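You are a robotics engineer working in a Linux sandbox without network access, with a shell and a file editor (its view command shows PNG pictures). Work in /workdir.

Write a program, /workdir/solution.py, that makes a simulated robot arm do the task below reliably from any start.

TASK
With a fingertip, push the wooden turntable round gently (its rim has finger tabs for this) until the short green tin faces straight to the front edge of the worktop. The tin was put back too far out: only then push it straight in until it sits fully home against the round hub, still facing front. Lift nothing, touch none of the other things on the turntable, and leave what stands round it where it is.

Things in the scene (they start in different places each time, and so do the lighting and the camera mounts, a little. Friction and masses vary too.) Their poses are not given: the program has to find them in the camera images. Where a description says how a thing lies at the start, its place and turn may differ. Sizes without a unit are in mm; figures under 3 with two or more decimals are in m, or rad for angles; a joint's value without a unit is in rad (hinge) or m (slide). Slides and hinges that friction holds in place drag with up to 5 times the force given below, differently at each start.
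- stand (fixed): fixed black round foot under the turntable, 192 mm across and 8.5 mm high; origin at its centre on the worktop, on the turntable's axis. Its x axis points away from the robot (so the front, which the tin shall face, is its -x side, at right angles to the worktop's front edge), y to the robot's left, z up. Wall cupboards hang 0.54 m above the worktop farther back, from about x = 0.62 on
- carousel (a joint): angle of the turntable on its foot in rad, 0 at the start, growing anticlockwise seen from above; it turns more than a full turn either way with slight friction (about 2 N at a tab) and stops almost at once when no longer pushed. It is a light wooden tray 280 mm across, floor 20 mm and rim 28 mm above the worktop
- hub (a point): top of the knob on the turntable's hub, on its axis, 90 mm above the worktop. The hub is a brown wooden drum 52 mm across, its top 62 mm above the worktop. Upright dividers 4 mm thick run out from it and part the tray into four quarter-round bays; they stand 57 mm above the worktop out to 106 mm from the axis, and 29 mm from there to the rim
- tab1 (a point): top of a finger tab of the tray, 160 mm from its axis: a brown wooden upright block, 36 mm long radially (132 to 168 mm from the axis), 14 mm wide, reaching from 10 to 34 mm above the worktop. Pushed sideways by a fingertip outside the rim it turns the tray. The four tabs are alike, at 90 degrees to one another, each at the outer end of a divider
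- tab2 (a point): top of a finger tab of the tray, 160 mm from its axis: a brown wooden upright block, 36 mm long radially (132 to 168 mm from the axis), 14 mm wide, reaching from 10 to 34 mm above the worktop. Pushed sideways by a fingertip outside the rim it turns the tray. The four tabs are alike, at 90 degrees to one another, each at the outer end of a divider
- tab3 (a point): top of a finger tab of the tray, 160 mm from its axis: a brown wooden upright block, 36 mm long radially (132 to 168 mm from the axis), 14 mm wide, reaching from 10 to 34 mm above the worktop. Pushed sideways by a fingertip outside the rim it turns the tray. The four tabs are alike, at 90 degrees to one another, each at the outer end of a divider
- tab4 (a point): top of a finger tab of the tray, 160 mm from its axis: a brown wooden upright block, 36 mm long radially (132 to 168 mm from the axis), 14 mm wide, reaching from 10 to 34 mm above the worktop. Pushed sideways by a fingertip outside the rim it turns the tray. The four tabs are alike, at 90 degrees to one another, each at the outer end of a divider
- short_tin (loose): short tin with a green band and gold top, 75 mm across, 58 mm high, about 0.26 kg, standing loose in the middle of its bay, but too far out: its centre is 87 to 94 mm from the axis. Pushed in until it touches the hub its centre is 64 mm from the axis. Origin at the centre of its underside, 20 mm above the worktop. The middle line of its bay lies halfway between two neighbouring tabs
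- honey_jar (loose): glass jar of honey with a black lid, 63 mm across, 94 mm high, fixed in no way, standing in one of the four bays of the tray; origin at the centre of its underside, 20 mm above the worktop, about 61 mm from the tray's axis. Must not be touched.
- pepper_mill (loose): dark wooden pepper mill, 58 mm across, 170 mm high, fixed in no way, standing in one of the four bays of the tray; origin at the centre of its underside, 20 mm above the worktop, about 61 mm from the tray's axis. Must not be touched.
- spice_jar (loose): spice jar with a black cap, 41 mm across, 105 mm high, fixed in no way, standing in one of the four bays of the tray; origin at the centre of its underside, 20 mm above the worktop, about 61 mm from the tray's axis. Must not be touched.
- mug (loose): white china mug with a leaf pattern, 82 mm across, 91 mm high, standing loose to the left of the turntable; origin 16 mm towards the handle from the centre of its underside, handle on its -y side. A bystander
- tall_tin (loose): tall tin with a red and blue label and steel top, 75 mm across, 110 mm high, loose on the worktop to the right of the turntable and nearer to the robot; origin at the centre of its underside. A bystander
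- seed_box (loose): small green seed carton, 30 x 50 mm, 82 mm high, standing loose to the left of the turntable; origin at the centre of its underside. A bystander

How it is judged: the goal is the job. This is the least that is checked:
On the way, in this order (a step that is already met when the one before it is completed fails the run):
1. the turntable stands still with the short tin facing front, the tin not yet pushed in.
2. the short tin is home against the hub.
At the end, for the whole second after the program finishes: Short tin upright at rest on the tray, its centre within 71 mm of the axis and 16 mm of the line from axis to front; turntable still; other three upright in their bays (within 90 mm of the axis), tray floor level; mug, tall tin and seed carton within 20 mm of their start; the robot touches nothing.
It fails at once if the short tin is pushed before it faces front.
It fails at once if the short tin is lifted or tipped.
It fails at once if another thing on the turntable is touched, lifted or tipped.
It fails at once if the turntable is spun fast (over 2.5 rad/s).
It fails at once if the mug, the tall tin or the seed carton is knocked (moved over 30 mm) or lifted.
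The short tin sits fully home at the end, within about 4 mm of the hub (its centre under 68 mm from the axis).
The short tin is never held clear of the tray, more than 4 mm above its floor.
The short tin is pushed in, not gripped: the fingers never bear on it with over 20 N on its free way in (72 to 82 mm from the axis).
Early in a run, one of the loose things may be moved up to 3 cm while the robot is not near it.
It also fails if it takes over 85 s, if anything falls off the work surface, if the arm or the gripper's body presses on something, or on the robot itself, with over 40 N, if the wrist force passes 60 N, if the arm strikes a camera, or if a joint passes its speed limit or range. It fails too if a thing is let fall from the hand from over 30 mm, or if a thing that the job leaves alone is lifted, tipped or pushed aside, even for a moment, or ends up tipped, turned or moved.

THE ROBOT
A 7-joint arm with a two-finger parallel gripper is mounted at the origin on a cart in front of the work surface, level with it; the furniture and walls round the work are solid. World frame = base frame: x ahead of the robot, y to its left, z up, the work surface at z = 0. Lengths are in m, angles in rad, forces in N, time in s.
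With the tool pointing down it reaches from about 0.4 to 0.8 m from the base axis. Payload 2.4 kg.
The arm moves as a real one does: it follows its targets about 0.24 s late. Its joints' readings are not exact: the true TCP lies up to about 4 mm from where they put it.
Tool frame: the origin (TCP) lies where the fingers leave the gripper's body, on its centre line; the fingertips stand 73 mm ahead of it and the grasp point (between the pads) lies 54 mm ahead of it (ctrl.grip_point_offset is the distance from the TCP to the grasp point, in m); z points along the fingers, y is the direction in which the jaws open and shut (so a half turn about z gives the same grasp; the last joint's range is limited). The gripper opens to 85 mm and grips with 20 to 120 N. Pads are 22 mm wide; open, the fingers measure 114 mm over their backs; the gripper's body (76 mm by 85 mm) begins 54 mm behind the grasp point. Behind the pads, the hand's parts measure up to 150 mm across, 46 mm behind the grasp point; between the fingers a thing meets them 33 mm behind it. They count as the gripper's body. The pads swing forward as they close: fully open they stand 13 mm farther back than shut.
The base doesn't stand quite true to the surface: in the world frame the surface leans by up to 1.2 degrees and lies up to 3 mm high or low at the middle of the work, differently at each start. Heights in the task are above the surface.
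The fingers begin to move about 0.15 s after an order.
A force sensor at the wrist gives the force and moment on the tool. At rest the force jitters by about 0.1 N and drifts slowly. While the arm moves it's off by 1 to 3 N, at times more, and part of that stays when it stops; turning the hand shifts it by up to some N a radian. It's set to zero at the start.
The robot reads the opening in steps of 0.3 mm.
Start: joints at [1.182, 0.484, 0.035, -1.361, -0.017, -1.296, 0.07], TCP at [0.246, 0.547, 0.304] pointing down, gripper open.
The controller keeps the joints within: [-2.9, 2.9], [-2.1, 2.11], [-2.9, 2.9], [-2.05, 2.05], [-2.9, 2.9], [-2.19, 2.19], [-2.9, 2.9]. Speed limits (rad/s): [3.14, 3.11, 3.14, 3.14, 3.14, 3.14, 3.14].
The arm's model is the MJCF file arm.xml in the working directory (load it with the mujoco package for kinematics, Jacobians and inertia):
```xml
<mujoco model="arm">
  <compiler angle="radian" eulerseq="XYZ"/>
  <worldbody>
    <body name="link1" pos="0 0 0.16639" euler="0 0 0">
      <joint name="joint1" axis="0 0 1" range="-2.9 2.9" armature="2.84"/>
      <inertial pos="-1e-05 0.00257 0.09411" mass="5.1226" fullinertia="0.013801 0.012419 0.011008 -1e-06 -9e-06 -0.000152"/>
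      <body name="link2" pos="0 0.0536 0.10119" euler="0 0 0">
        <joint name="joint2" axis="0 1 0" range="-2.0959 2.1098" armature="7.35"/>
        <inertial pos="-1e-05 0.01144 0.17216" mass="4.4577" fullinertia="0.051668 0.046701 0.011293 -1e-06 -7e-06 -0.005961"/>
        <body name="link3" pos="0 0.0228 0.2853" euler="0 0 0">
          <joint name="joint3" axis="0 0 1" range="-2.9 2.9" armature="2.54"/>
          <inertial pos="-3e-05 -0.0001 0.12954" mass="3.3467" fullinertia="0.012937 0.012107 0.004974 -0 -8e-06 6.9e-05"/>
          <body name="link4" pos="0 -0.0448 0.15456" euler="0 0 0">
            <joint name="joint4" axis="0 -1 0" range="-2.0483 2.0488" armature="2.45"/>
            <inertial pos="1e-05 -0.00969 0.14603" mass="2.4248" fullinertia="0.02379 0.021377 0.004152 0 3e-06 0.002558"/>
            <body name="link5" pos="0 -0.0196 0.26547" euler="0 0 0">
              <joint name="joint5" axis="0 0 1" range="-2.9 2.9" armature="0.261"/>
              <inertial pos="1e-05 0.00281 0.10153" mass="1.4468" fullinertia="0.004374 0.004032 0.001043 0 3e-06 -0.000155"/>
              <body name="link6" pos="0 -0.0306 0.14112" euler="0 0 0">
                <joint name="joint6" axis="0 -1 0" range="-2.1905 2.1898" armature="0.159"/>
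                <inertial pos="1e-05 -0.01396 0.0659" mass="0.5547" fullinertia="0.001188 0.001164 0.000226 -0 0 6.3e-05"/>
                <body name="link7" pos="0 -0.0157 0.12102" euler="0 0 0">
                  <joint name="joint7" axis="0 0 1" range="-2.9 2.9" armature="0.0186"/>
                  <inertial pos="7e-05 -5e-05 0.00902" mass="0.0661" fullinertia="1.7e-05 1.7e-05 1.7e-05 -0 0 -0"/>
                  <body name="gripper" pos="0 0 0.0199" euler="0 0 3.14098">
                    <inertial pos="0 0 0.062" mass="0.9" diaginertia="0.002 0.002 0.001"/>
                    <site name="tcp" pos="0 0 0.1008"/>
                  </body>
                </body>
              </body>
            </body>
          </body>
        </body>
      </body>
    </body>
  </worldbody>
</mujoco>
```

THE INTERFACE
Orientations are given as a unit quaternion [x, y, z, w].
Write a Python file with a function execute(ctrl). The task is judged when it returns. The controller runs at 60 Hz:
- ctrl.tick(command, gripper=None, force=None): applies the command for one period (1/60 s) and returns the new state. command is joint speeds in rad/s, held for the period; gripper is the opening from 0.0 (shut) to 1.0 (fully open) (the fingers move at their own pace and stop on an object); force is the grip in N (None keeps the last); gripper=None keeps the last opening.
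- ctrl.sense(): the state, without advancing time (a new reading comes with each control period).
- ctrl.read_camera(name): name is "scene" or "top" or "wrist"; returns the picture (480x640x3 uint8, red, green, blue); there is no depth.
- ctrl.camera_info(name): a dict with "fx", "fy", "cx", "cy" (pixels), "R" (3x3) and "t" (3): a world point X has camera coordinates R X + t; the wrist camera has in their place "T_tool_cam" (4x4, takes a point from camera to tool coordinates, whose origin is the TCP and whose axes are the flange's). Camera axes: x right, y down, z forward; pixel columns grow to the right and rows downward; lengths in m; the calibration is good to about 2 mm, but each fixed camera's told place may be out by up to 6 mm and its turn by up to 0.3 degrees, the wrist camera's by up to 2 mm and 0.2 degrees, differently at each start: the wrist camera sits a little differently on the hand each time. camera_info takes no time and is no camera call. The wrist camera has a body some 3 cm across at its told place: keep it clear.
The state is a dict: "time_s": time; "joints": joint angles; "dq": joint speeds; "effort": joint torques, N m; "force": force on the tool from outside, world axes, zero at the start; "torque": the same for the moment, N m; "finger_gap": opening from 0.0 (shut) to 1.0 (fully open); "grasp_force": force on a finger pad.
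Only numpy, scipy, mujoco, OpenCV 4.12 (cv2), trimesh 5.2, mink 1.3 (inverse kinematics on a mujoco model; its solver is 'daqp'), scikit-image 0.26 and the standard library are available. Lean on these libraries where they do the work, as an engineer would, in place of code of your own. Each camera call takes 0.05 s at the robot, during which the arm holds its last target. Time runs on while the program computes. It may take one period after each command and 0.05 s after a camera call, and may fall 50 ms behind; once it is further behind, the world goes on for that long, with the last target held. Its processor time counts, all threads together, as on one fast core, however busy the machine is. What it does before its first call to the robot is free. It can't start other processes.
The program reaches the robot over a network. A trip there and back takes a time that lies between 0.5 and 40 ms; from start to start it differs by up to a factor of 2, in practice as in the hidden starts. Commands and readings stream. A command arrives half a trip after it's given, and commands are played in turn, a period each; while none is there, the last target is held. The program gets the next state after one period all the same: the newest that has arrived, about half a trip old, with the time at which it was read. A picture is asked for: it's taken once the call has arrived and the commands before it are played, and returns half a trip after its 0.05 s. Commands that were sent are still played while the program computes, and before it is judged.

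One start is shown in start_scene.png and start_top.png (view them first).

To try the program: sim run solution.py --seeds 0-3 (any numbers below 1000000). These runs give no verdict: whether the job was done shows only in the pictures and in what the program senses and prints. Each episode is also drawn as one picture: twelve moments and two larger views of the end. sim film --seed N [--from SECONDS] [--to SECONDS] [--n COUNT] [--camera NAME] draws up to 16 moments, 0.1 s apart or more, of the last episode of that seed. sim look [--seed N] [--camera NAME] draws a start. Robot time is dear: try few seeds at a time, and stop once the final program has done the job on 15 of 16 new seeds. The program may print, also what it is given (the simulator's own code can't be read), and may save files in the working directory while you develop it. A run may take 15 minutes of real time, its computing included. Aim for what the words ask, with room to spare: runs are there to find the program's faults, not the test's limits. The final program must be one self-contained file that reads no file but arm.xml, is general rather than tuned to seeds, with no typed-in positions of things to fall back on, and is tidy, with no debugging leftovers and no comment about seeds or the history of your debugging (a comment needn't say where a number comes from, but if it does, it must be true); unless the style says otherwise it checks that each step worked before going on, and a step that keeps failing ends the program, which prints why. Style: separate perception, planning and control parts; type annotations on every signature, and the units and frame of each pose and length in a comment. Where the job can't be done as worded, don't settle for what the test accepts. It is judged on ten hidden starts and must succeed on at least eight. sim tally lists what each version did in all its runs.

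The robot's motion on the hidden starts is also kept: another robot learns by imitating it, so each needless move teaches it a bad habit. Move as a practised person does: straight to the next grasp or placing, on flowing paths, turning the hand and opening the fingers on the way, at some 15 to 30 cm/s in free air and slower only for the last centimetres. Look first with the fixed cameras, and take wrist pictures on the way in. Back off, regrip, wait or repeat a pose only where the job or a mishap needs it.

View /workdir/start_scene.png

View /workdir/start_top.png

```bash
cd /workdir; ls -la; cat arm.xml; sim --help; nproc; python -V
```

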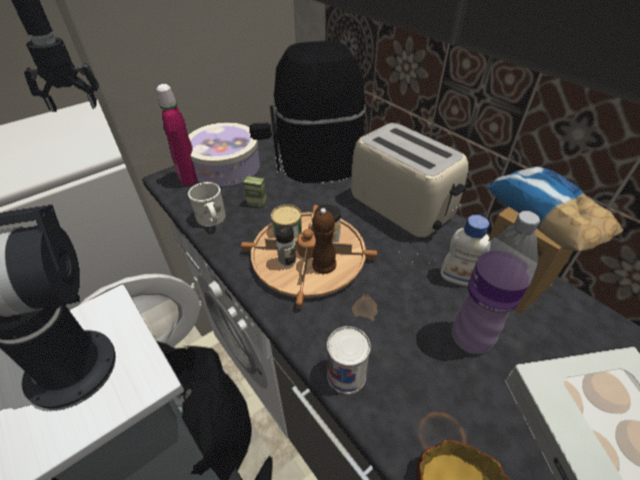

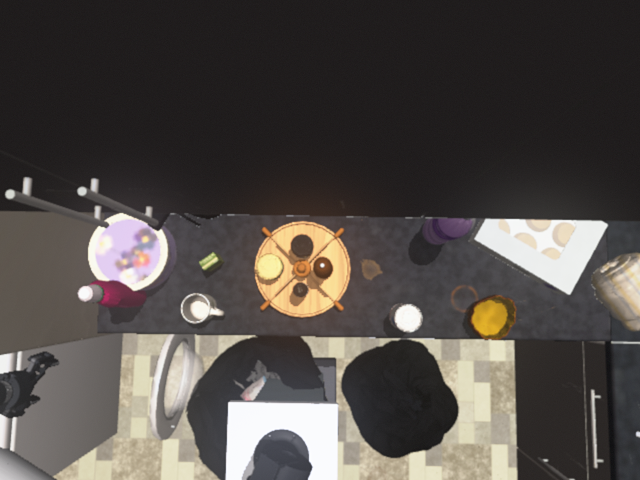

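```text
total 872
drwxr-xr-x  3 agent agent   4096 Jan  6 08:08 .
drwxr-xr-x 23 root  root    4096 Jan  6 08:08 ..
-rw-r--r--  1 agent agent   2407 Jan  1  1970 arm.xml
drwxr-xr-x  2 agent agent   4096 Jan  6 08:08 pics
-rw-r--r--  1 agent agent 499142 Jan  1  1970 start_scene.png
-rw-r--r--  1 agent agent 373848 Jan  1  1970 start_top.png
<mujoco model="arm">
  <compiler angle="radian" eulerseq="XYZ"/>
  <worldbody>
    <body name="link1" pos="0 0 0.16639" euler="0 0 0">
      <joint name="joint1" axis="0 0 1" range="-2.9 2.9" armature="2.84"/>
      <inertial pos="-1e-05 0.00257 0.09411" mass="5.1226" fullinertia="0.013801 0.012419 0.011008 -1e-06 -9e-06 -0.000152"/>
      <body name="link2" pos="0 0.0536 0.10119" euler="0 0 0">
        <joint name="joint2" axis="0 1 0" range="-2.0959 2.1098" armature="7.35"/>
        <inertial pos="-1e-05 0.01144 0.17216" mass="4.4577" fullinertia="0.051668 0.046701 0.011293 -1e-06 -7e-06 -0.005961"/>
        <body name="link3" pos="0 0.0228 0.2853" euler="0 0 0">
          <joint name="joint3" axis="0 0 1" range="-2.9 2.9" armature="2.54"/>
          <inertial pos="-3e-05 -0.0001 0.12954" mass="3.3467" fullinertia="0.012937 0.012107 0.004974 -0 -8e-06 6.9e-05"/>
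          <body name="link4" pos="0 -0.0448 0.15456" euler="0 0 0">
            <joint name="joint4" axis="0 -1 0" range="-2.0483 2.0488" armature="2.45"/>
            <inertial pos="1e-05 -0.00969 0.14603" mass="2.4248" fullinertia="0.02379 0.021377 0.004152 0 3e-06 0.002558"/>
            <body name="link5" pos="0 -0.0196 0.26547" euler="0 0 0">
              <joint name="joint5" axis="0 0 1" range="-2.9 2.9" armature="0.261"/>
              <inertial pos="1e-05 0.00281 0.10153" mass="1.4468" fullinertia="0.004374 0.004032 0.001043 0 3e-06 -0.000155"/>
              <body name="link6" pos="0 -0.0306 0.14112" euler="0 0 0">
                <joint name="joint6" axis="0 -1 0" range="-2.1905 2.1898" armature="0.159"/>
                <inertial pos="1e-05 -0.01396 0.0659" mass="0.5547" fullinertia="0.001188 0.001164 0.000226 -0 0 6.3e-05"/>
                <body name="link7" pos="0 -0.0157 0.12102" euler="0 0 0">
                  <joint name="joint7" axis="0 0 1" range="-2.9 2.9" armature="0.0186"/>
                  <inertial pos="7e-05 -5e-05 0.00902" mass="0.0661" fullinertia="1.7e-05 1.7e-05 1.7e-05 -0 0 -0"/>
                  <body name="gripper" pos="0 0 0.0199" euler="0 0 3.14098">
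                    <inertial pos="0 0 0.062" mass="0.9" diaginertia="0.002 0.002 0.001"/>
                    <site name="tcp" pos="0 0 0.1008"/>
                  </body>
                </body>
              </body>
            </body>
          </body>
        </body>
      </body>
    </body>
  </worldbody>
</mujoco>usage: sim [-h] {run,look,film,tally} ...

positional arguments:
  {run,look,film,tally}

options:
  -h, --help            show this help message and exit
4
Python 3.13.15
```

```bash
cd /workdir; for c in run look film tally; do sim $c --help; done; ls pics; for s in 1 2 3; do sim look --seed $s; done; sim look --seed 1 --camera wrist; ls pics
```

```text
usage: sim run [-h] [--seeds SEEDS] [--film] program

positional arguments:
  program

options:
  -h, --help     show this help message and exit
  --seeds SEEDS
  --film
usage: sim look [-h] [--seed SEED] [--camera CAMERA]

options:
  -h, --help       show this help message and exit
  --seed SEED
  --camera CAMERA
usage: sim film [-h] [--seed SEED] [--from START] [--to STOP] [--n N]
                [--camera CAMERA]

options:
  -h, --help       show this help message and exit
  --seed SEED
  --from START
  --to STOP
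  --n N
  --camera CAMERA
usage: sim tally [-h] [program]

positional arguments:
  program

options:
  -h, --help  show this help message and exit
picture: /workdir/pics/look_1.png
picture: /workdir/pics/look_2.png
picture: /workdir/pics/look_3.png
picture: /workdir/pics/look_4.png
look_1.png
look_2.png
look_3.png
look_4.png
```

View /workdir/pics/look_1.png

View /workdir/pics/look_2.png

View /workdir/pics/look_3.png

View /workdir/pics/look_4.png

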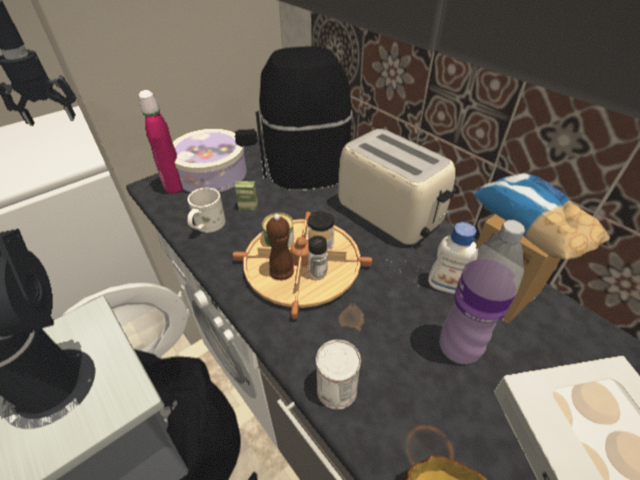

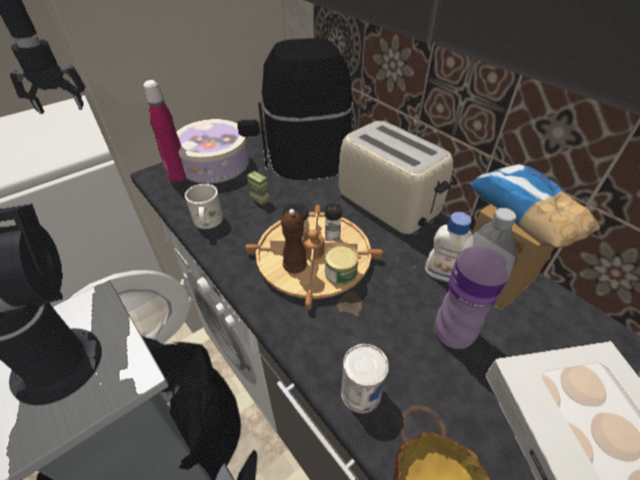

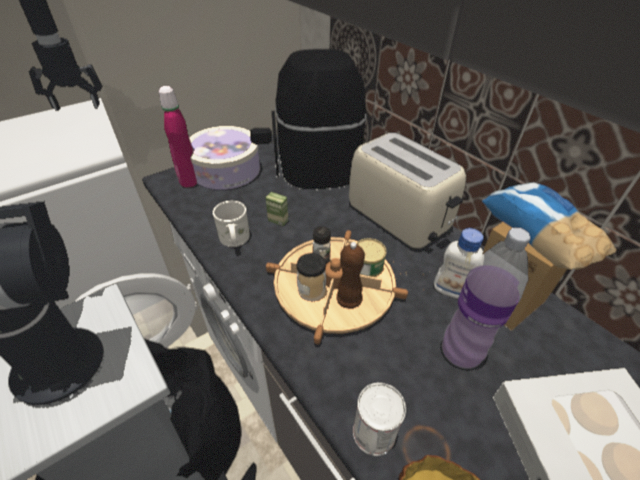

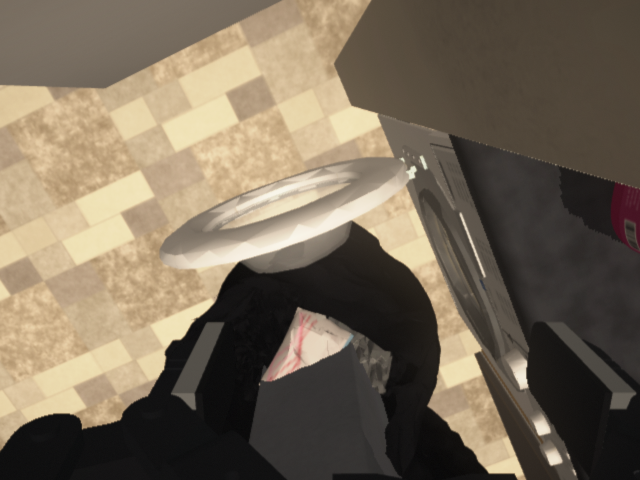

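```bash
cd /workdir; mkdir -p dev data; cat > dev/probe.py <<'E'
import numpy as np, pickle, time, os
def execute(ctrl):
    d={'state':ctrl.sense()}
    for n in ('top','scene','wrist'):
        d[n]=ctrl.read_camera(n); d[n+'_info']=ctrl.camera_info(n)
    k=len(os.listdir('/workdir/data'))
    pickle.dump(d,open(f'/workdir/data/p{time.time_ns()}.pkl','wb'))
    np.set_printoptions(precision=4,suppress=True)
    print(d['state'],ctrl.grip_point_offset)
    for n in ('top','scene','wrist'): print(n,d[n+'_info'])
E
sim run dev/probe.py --seeds 0-7; ls data pics
```

```text
seed 0: ran (1.47 s)
  peaks (forces smoothed over 0.04 s; joint_speed as a share of its limit): {'wrist_N': 0.02, 'joint_speed': 0.0}
  printed:
    {'time_s': 0.0, 'joints': array([ 1.1817,  0.4845,  0.0354, -1.3619, -0.017 , -1.2965,  0.0701]), 'dq': array([-0.0027, -0.0013, -0.0024, -0.    ,  0.0014,  0.0038,  0.0001]), 'effort': array([ -0.1607, -39.4859,  -1.6223,  14.2035,  -0.6313,  -0.0136,
             0.0489]), 'force': array([0., 0., 0.]), 'torque': array([-0.0022, -0.0014, -0.0032]), 'grasp_force': 0.0, 'finger_gap': 1.0005386416861826} 0.0539
    top {'fx': 469.5278700403341, 'fy': 469.5278700403341, 'cx': 321.92632271521217, 'cy': 247.8975494334223, 'R': array([[ 0.0027, -1.    , -0.0095],
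           [-0.9979, -0.0021, -0.0655],
           [ 0.0654,  0.0097, -0.9978]]), 't': array([-0.0927,  0.5892,  1.3616])}
    scene {'fx': 390.28966423888437, 'fy': 390.28966423888437, 'cx': 323.48684697233034, 'cy': 242.880626790281, 'R': array([[ 0.7658, -0.6423, -0.0323],
           [-0.4644, -0.5175, -0.7188],
           [ 0.445 ,  0.5654, -0.6945]]), 't': array([-0.503 ,  0.2555,  0.7608])}
    wrist {'fx': 496.7794532526094, 'fy': 496.7794532526094, 'cx': 322.58087999613895, 'cy': 235.77798181410566, 'T_tool_cam': array([[-0.0009, -0.959 , -0.2833,  0.0719],
           [ 1.    , -0.0007, -0.0006, -0.0188],
           [ 0.0004, -0.2833,  0.959 , -0.0691],
           [ 0.    ,  0.    ,  0.    ,  1.    ]])}
seed 1: ran (1.47 s)
  peaks (forces smoothed over 0.04 s; joint_speed as a share of its limit): {'wrist_N': 0.02, 'joint_speed': 0.0}
  printed:
    {'time_s': 0.0, 'joints': array([ 1.1817,  0.4855,  0.0354, -1.3619, -0.017 , -1.2965,  0.0701]), 'dq': array([-0.0023, -0.0001,  0.0031,  0.002 ,  0.0017,  0.0028,  0.0014]), 'effort': array([ -0.888 , -34.7295,  -1.7083,  14.3571,  -0.6094,   0.0429,
             0.0481]), 'force': array([0., 0., 0.]), 'torque': array([ 0.0032, -0.0073,  0.0022]), 'grasp_force': 0.0, 'finger_gap': 1.0005386416861826} 0.0539
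    top {'fx': 469.5278700403341, 'fy': 469.5278700403341, 'cx': 321.92632271521217, 'cy': 247.8975494334223, 'R': array([[-0.0192, -0.9998,  0.0072],
           [-0.9995,  0.019 , -0.0248],
           [ 0.0247, -0.0077, -0.9997]]), 't': array([-0.0983,  0.5575,  1.3758])}
    scene {'fx': 390.28966423888437, 'fy': 390.28966423888437, 'cx': 323.48684697233034, 'cy': 242.880626790281, 'R': array([[ 0.7673, -0.6412, -0.015 ],
           [-0.4585, -0.532 , -0.7119],
           [ 0.4485,  0.5531, -0.7021]]), 't': array([-0.5183,  0.2765,  0.7393])}
    wrist {'fx': 496.7794532526094, 'fy': 496.7794532526094, 'cx': 322.58087999613895, 'cy': 235.77798181410566, 'T_tool_cam': array([[-0.0009, -0.959 , -0.2833,  0.0719],
           [ 1.    , -0.0007, -0.0006, -0.0188],
           [ 0.0004, -0.2833,  0.959 , -0.0691],
           [ 0.    ,  0.    ,  0.    ,  1.    ]])}
seed 2: ran (1.47 s)
  peaks (forces smoothed over 0.04 s; joint_speed as a share of its limit): {'wrist_N': 0.02, 'joint_speed': 0.0}
  printed:
    {'time_s': 0.0, 'joints': array([ 1.1817,  0.4855,  0.0354, -1.3619, -0.017 , -1.2965,  0.0701]), 'dq': array([ 0.0017,  0.0007,  0.0017, -0.0022,  0.0014,  0.0008,  0.0003]), 'effort': array([ -0.0508, -35.4934,  -1.653 ,  14.1669,  -0.61  ,  -0.0206,
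            -0.0085]), 'force': array([0., 0., 0.]), 'torque': array([ 0.0008,  0.0042, -0.0023]), 'grasp_force': 0.0, 'finger_gap': 1.0005386416861826} 0.0539
    top {'fx': 469.5278700403341, 'fy': 469.5278700403341, 'cx': 321.92632271521217, 'cy': 247.8975494334223, 'R': array([[-0.0294, -0.9994, -0.0187],
           [-0.9973,  0.0306, -0.0663],
           [ 0.0668,  0.0167, -0.9976]]), 't': array([-0.0864,  0.5761,  1.3835])}
    scene {'fx': 390.28966423888437, 'fy': 390.28966423888437, 'cx': 323.48684697233034, 'cy': 242.880626790281, 'R': array([[ 0.773 , -0.6344, -0.0039],
           [-0.4427, -0.5349, -0.7197],
           [ 0.4545,  0.558 , -0.6943]]), 't': array([-0.5148,  0.2389,  0.7608])}
    wrist {'fx': 496.7794532526094, 'fy': 496.7794532526094, 'cx': 322.58087999613895, 'cy': 235.77798181410566, 'T_tool_cam': array([[-0.0009, -0.959 , -0.2833,  0.0719],
           [ 1.    , -0.0007, -0.0006, -0.0188],
           [ 0.0004, -0.2833,  0.959 , -0.0691],
           [ 0.    ,  0.    ,  0.    ,  1.    ]])}
seed 3: ran (1.47 s)
  peaks (forces smoothed over 0.04 s; joint_speed as a share of its limit): {'wrist_N': 0.02, 'joint_speed': 0.0}
  printed:
    {'time_s': 0.0, 'joints': array([ 1.1817,  0.4855,  0.0354, -1.3611, -0.017 , -1.2965,  0.0701]), 'dq': array([ 0.0003,  0.0015, -0.0006, -0.002 ,  0.0007, -0.0007, -0.0002]), 'effort': array([  0.6332, -35.4305,  -1.3371,  16.5143,  -0.5743,   0.016 ,
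             0.0591]), 'force': array([0., 0., 0.]), 'torque': array([-0.0021, -0.003 , -0.0045]), 'grasp_force': 0.0, 'finger_gap': 1.0005386416861826} 0.0539
    top {'fx': 469.5278700403341, 'fy': 469.5278700403341, 'cx': 321.92632271521217, 'cy': 247.8975494334223, 'R': array([[-0.0124, -0.9999, -0.0091],
           [-0.9975,  0.013 , -0.0688],
           [ 0.0689,  0.0082, -0.9976]]), 't': array([-0.0972,  0.5691,  1.3737])}
    scene {'fx': 390.28966423888437, 'fy': 390.28966423888437, 'cx': 323.48684697233034, 'cy': 242.880626790281, 'R': array([[ 0.7978, -0.602 ,  0.0323],
           [-0.3928, -0.5597, -0.7297],
           [ 0.4574,  0.5695, -0.683 ]]), 't': array([-0.5118,  0.2315,  0.7506])}
    wrist {'fx': 496.7794532526094, 'fy': 496.7794532526094, 'cx': 322.58087999613895, 'cy': 235.77798181410566, 'T_tool_cam': array([[-0.0009, -0.959 , -0.2833,  0.0719],
           [ 1.    , -0.0007, -0.0006, -0.0188],
           [ 0.0004, -0.2833,  0.959 , -0.0691],
           [ 0.    ,  0.    ,  0.    ,  1.    ]])}
seed 4: ran (1.46 s)
  peaks (forces smoothed over 0.04 s; joint_speed as a share of its limit): {'wrist_N': 0.03, 'joint_speed': 0.0}
  printed:
    {'time_s': 0.0, 'joints': array([ 1.1817,  0.4845,  0.0354, -1.3619, -0.017 , -1.2965,  0.0701]), 'dq': array([-0.0008, -0.0014, -0.0014,  0.0007,  0.0015, -0.0016, -0.0004]), 'effort': array([ -0.4373, -38.9185,  -1.6918,  14.3165,  -0.6566,   0.0996,
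            -0.0214]), 'force': array([0., 0., 0.]), 'torque': array([ 0.0084, -0.006 ,  0.009 ]), 'grasp_force': 0.0, 'finger_gap': 1.0005386416861826} 0.0539
    top {'fx': 469.5278700403341, 'fy': 469.5278700403341, 'cx': 321.92632271521217, 'cy': 247.8975494334223, 'R': array([[-0.0328, -0.9994,  0.0103],
           [-0.9979,  0.0322, -0.0565],
           [ 0.0562, -0.0121, -0.9983]]), 't': array([-0.094 ,  0.5974,  1.3568])}
    scene {'fx': 390.28966423888437, 'fy': 390.28966423888437, 'cx': 323.48684697233034, 'cy': 242.880626790281, 'R': array([[ 0.7666, -0.6422, -0.0044],
           [-0.4695, -0.5558, -0.6861],
           [ 0.4381,  0.528 , -0.7275]]), 't': array([-0.5165,  0.2622,  0.7624])}
    wrist {'fx': 496.7794532526094, 'fy': 496.7794532526094, 'cx': 322.58087999613895, 'cy': 235.77798181410566, 'T_tool_cam': array([[-0.0009, -0.959 , -0.2833,  0.0719],
           [ 1.    , -0.0007, -0.0006, -0.0188],
           [ 0.0004, -0.2833,  0.959 , -0.0691],
           [ 0.    ,  0.    ,  0.    ,  1.    ]])}
seed 5: ran (1.46 s)
  peaks (forces smoothed over 0.04 s; joint_speed as a share of its limit): {'wrist_N': 0.03, 'joint_speed': 0.0}
  printed:
    {'time_s': 0.0, 'joints': array([ 1.1817,  0.4855,  0.0354, -1.3611, -0.017 , -1.2965,  0.0701]), 'dq': array([-0.0012, -0.0024,  0.0009, -0.0002,  0.0013, -0.0024, -0.0015]), 'effort': array([ -0.1724, -35.6047,  -1.6746,  16.474 ,  -0.6552,  -0.0358,
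             0.0705]), 'force': array([0., 0., 0.]), 'torque': array([-0.0007,  0.0019,  0.0031]), 'grasp_force': 0.0, 'finger_gap': 1.0005386416861826} 0.0539
    top {'fx': 469.5278700403341, 'fy': 469.5278700403341, 'cx': 321.92632271521217, 'cy': 247.8975494334223, 'R': array([[-0.0199, -0.9997, -0.0147],
           [-0.9971,  0.0209, -0.0733],
           [ 0.0736,  0.0132, -0.9972]]), 't': array([-0.0955,  0.5804,  1.3774])}
    scene {'fx': 390.28966423888437, 'fy': 390.28966423888437, 'cx': 323.48684697233034, 'cy': 242.880626790281, 'R': array([[ 0.751 , -0.66  , -0.022 ],
           [-0.4553, -0.4933, -0.7412],
           [ 0.4783,  0.5666, -0.6709]]), 't': array([-0.5085,  0.2957,  0.7198])}
    wrist {'fx': 496.7794532526094, 'fy': 496.7794532526094, 'cx': 322.58087999613895, 'cy': 235.77798181410566, 'T_tool_cam': array([[-0.0009, -0.959 , -0.2833,  0.0719],
           [ 1.    , -0.0007, -0.0006, -0.0188],
           [ 0.0004, -0.2833,  0.959 , -0.0691],
           [ 0.    ,  0.    ,  0.    ,  1.    ]])}
seed 6: ran (1.47 s)
  peaks (forces smoothed over 0.04 s; joint_speed as a share of its limit): {'wrist_N': 0.03, 'joint_speed': 0.0}
  printed:
    {'time_s': 0.0, 'joints': array([ 1.1817,  0.4845,  0.0354, -1.3611, -0.017 , -1.2965,  0.0701]), 'dq': array([ 0.0003, -0.0017, -0.0012,  0.0009,  0.0012, -0.0006,  0.0002]), 'effort': array([ -0.7661, -39.0221,  -1.7394,  16.676 ,  -0.6987,   0.0455,
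             0.0111]), 'force': array([0., 0., 0.]), 'torque': array([0.0037, 0.0013, 0.0017]), 'grasp_force': 0.0, 'finger_gap': 1.0005386416861826} 0.0539
    top {'fx': 469.5278700403341, 'fy': 469.5278700403341, 'cx': 321.92632271521217, 'cy': 247.8975494334223, 'R': array([[ 0.0238, -0.9997, -0.0069],
           [-0.9986, -0.0235, -0.0466],
           [ 0.0465,  0.008 , -0.9989]]), 't': array([-0.1273,  0.5656,  1.3961])}
    scene {'fx': 390.28966423888437, 'fy': 390.28966423888437, 'cx': 323.48684697233034, 'cy': 242.880626790281, 'R': array([[ 0.7611, -0.648 , -0.0271],
           [-0.475 , -0.5285, -0.7037],
           [ 0.4416,  0.5485, -0.71  ]]), 't': array([-0.5082,  0.2949,  0.7556])}
    wrist {'fx': 496.7794532526094, 'fy': 496.7794532526094, 'cx': 322.58087999613895, 'cy': 235.77798181410566, 'T_tool_cam': array([[-0.0009, -0.959 , -0.2833,  0.0719],
           [ 1.    , -0.0007, -0.0006, -0.0188],
           [ 0.0004, -0.2833,  0.959 , -0.0691],
           [ 0.    ,  0.    ,  0.    ,  1.    ]])}
seed 7: ran (1.46 s)
  peaks (forces smoothed over 0.04 s; joint_speed as a share of its limit): {'wrist_N': 0.03, 'joint_speed': 0.0}
  printed:
    {'time_s': 0.0, 'joints': array([ 1.1817,  0.4845,  0.0354, -1.3619, -0.017 , -1.2965,  0.0701]), 'dq': array([-0.0001,  0.0001,  0.0025, -0.0019,  0.0008,  0.0018, -0.001 ]), 'effort': array([  0.2439, -39.7995,  -1.6239,  14.2086,  -0.6294,  -0.0882,
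             0.0528]), 'force': array([0., 0., 0.]), 'torque': array([-0.0045,  0.003 ,  0.0082]), 'grasp_force': 0.0, 'finger_gap': 1.0005386416861826} 0.0539
    top {'fx': 469.5278700403341, 'fy': 469.5278700403341, 'cx': 321.92632271521217, 'cy': 247.8975494334223, 'R': array([[-0.016 , -0.9998,  0.0103],
           [-0.9983,  0.0154, -0.057 ],
           [ 0.0568, -0.0112, -0.9983]]), 't': array([-0.1199,  0.5666,  1.3552])}
    scene {'fx': 390.28966423888437, 'fy': 390.28966423888437, 'cx': 323.48684697233034, 'cy': 242.880626790281, 'R': array([[ 0.7401, -0.6723, -0.0161],
           [-0.4543, -0.4822, -0.7491],
           [ 0.4958,  0.5618, -0.6622]]), 't': array([-0.5114,  0.2809,  0.7289])}
    wrist {'fx': 496.7794532526094, 'fy': 496.7794532526094, 'cx': 322.58087999613895, 'cy': 235.77798181410566, 'T_tool_cam': array([[-0.0009, -0.959 , -0.2833,  0.0719],
           [ 1.    , -0.0007, -0.0006, -0.0188],
           [ 0.0004, -0.2833,  0.959 , -0.0691],
           [ 0.    ,  0.    ,  0.    ,  1.    ]])}
8 run
data:
p1799222950065689574.pkl
p1799222950150409595.pkl
p1799222950845232312.pkl
p1799222951049293768.pkl
p1799222954953151450.pkl
p1799222954984835253.pkl
p1799222955508153587.pkl
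p1799222955822490312.pkl

pics:
look_1.png
look_2.png
look_3.png
look_4.png
```

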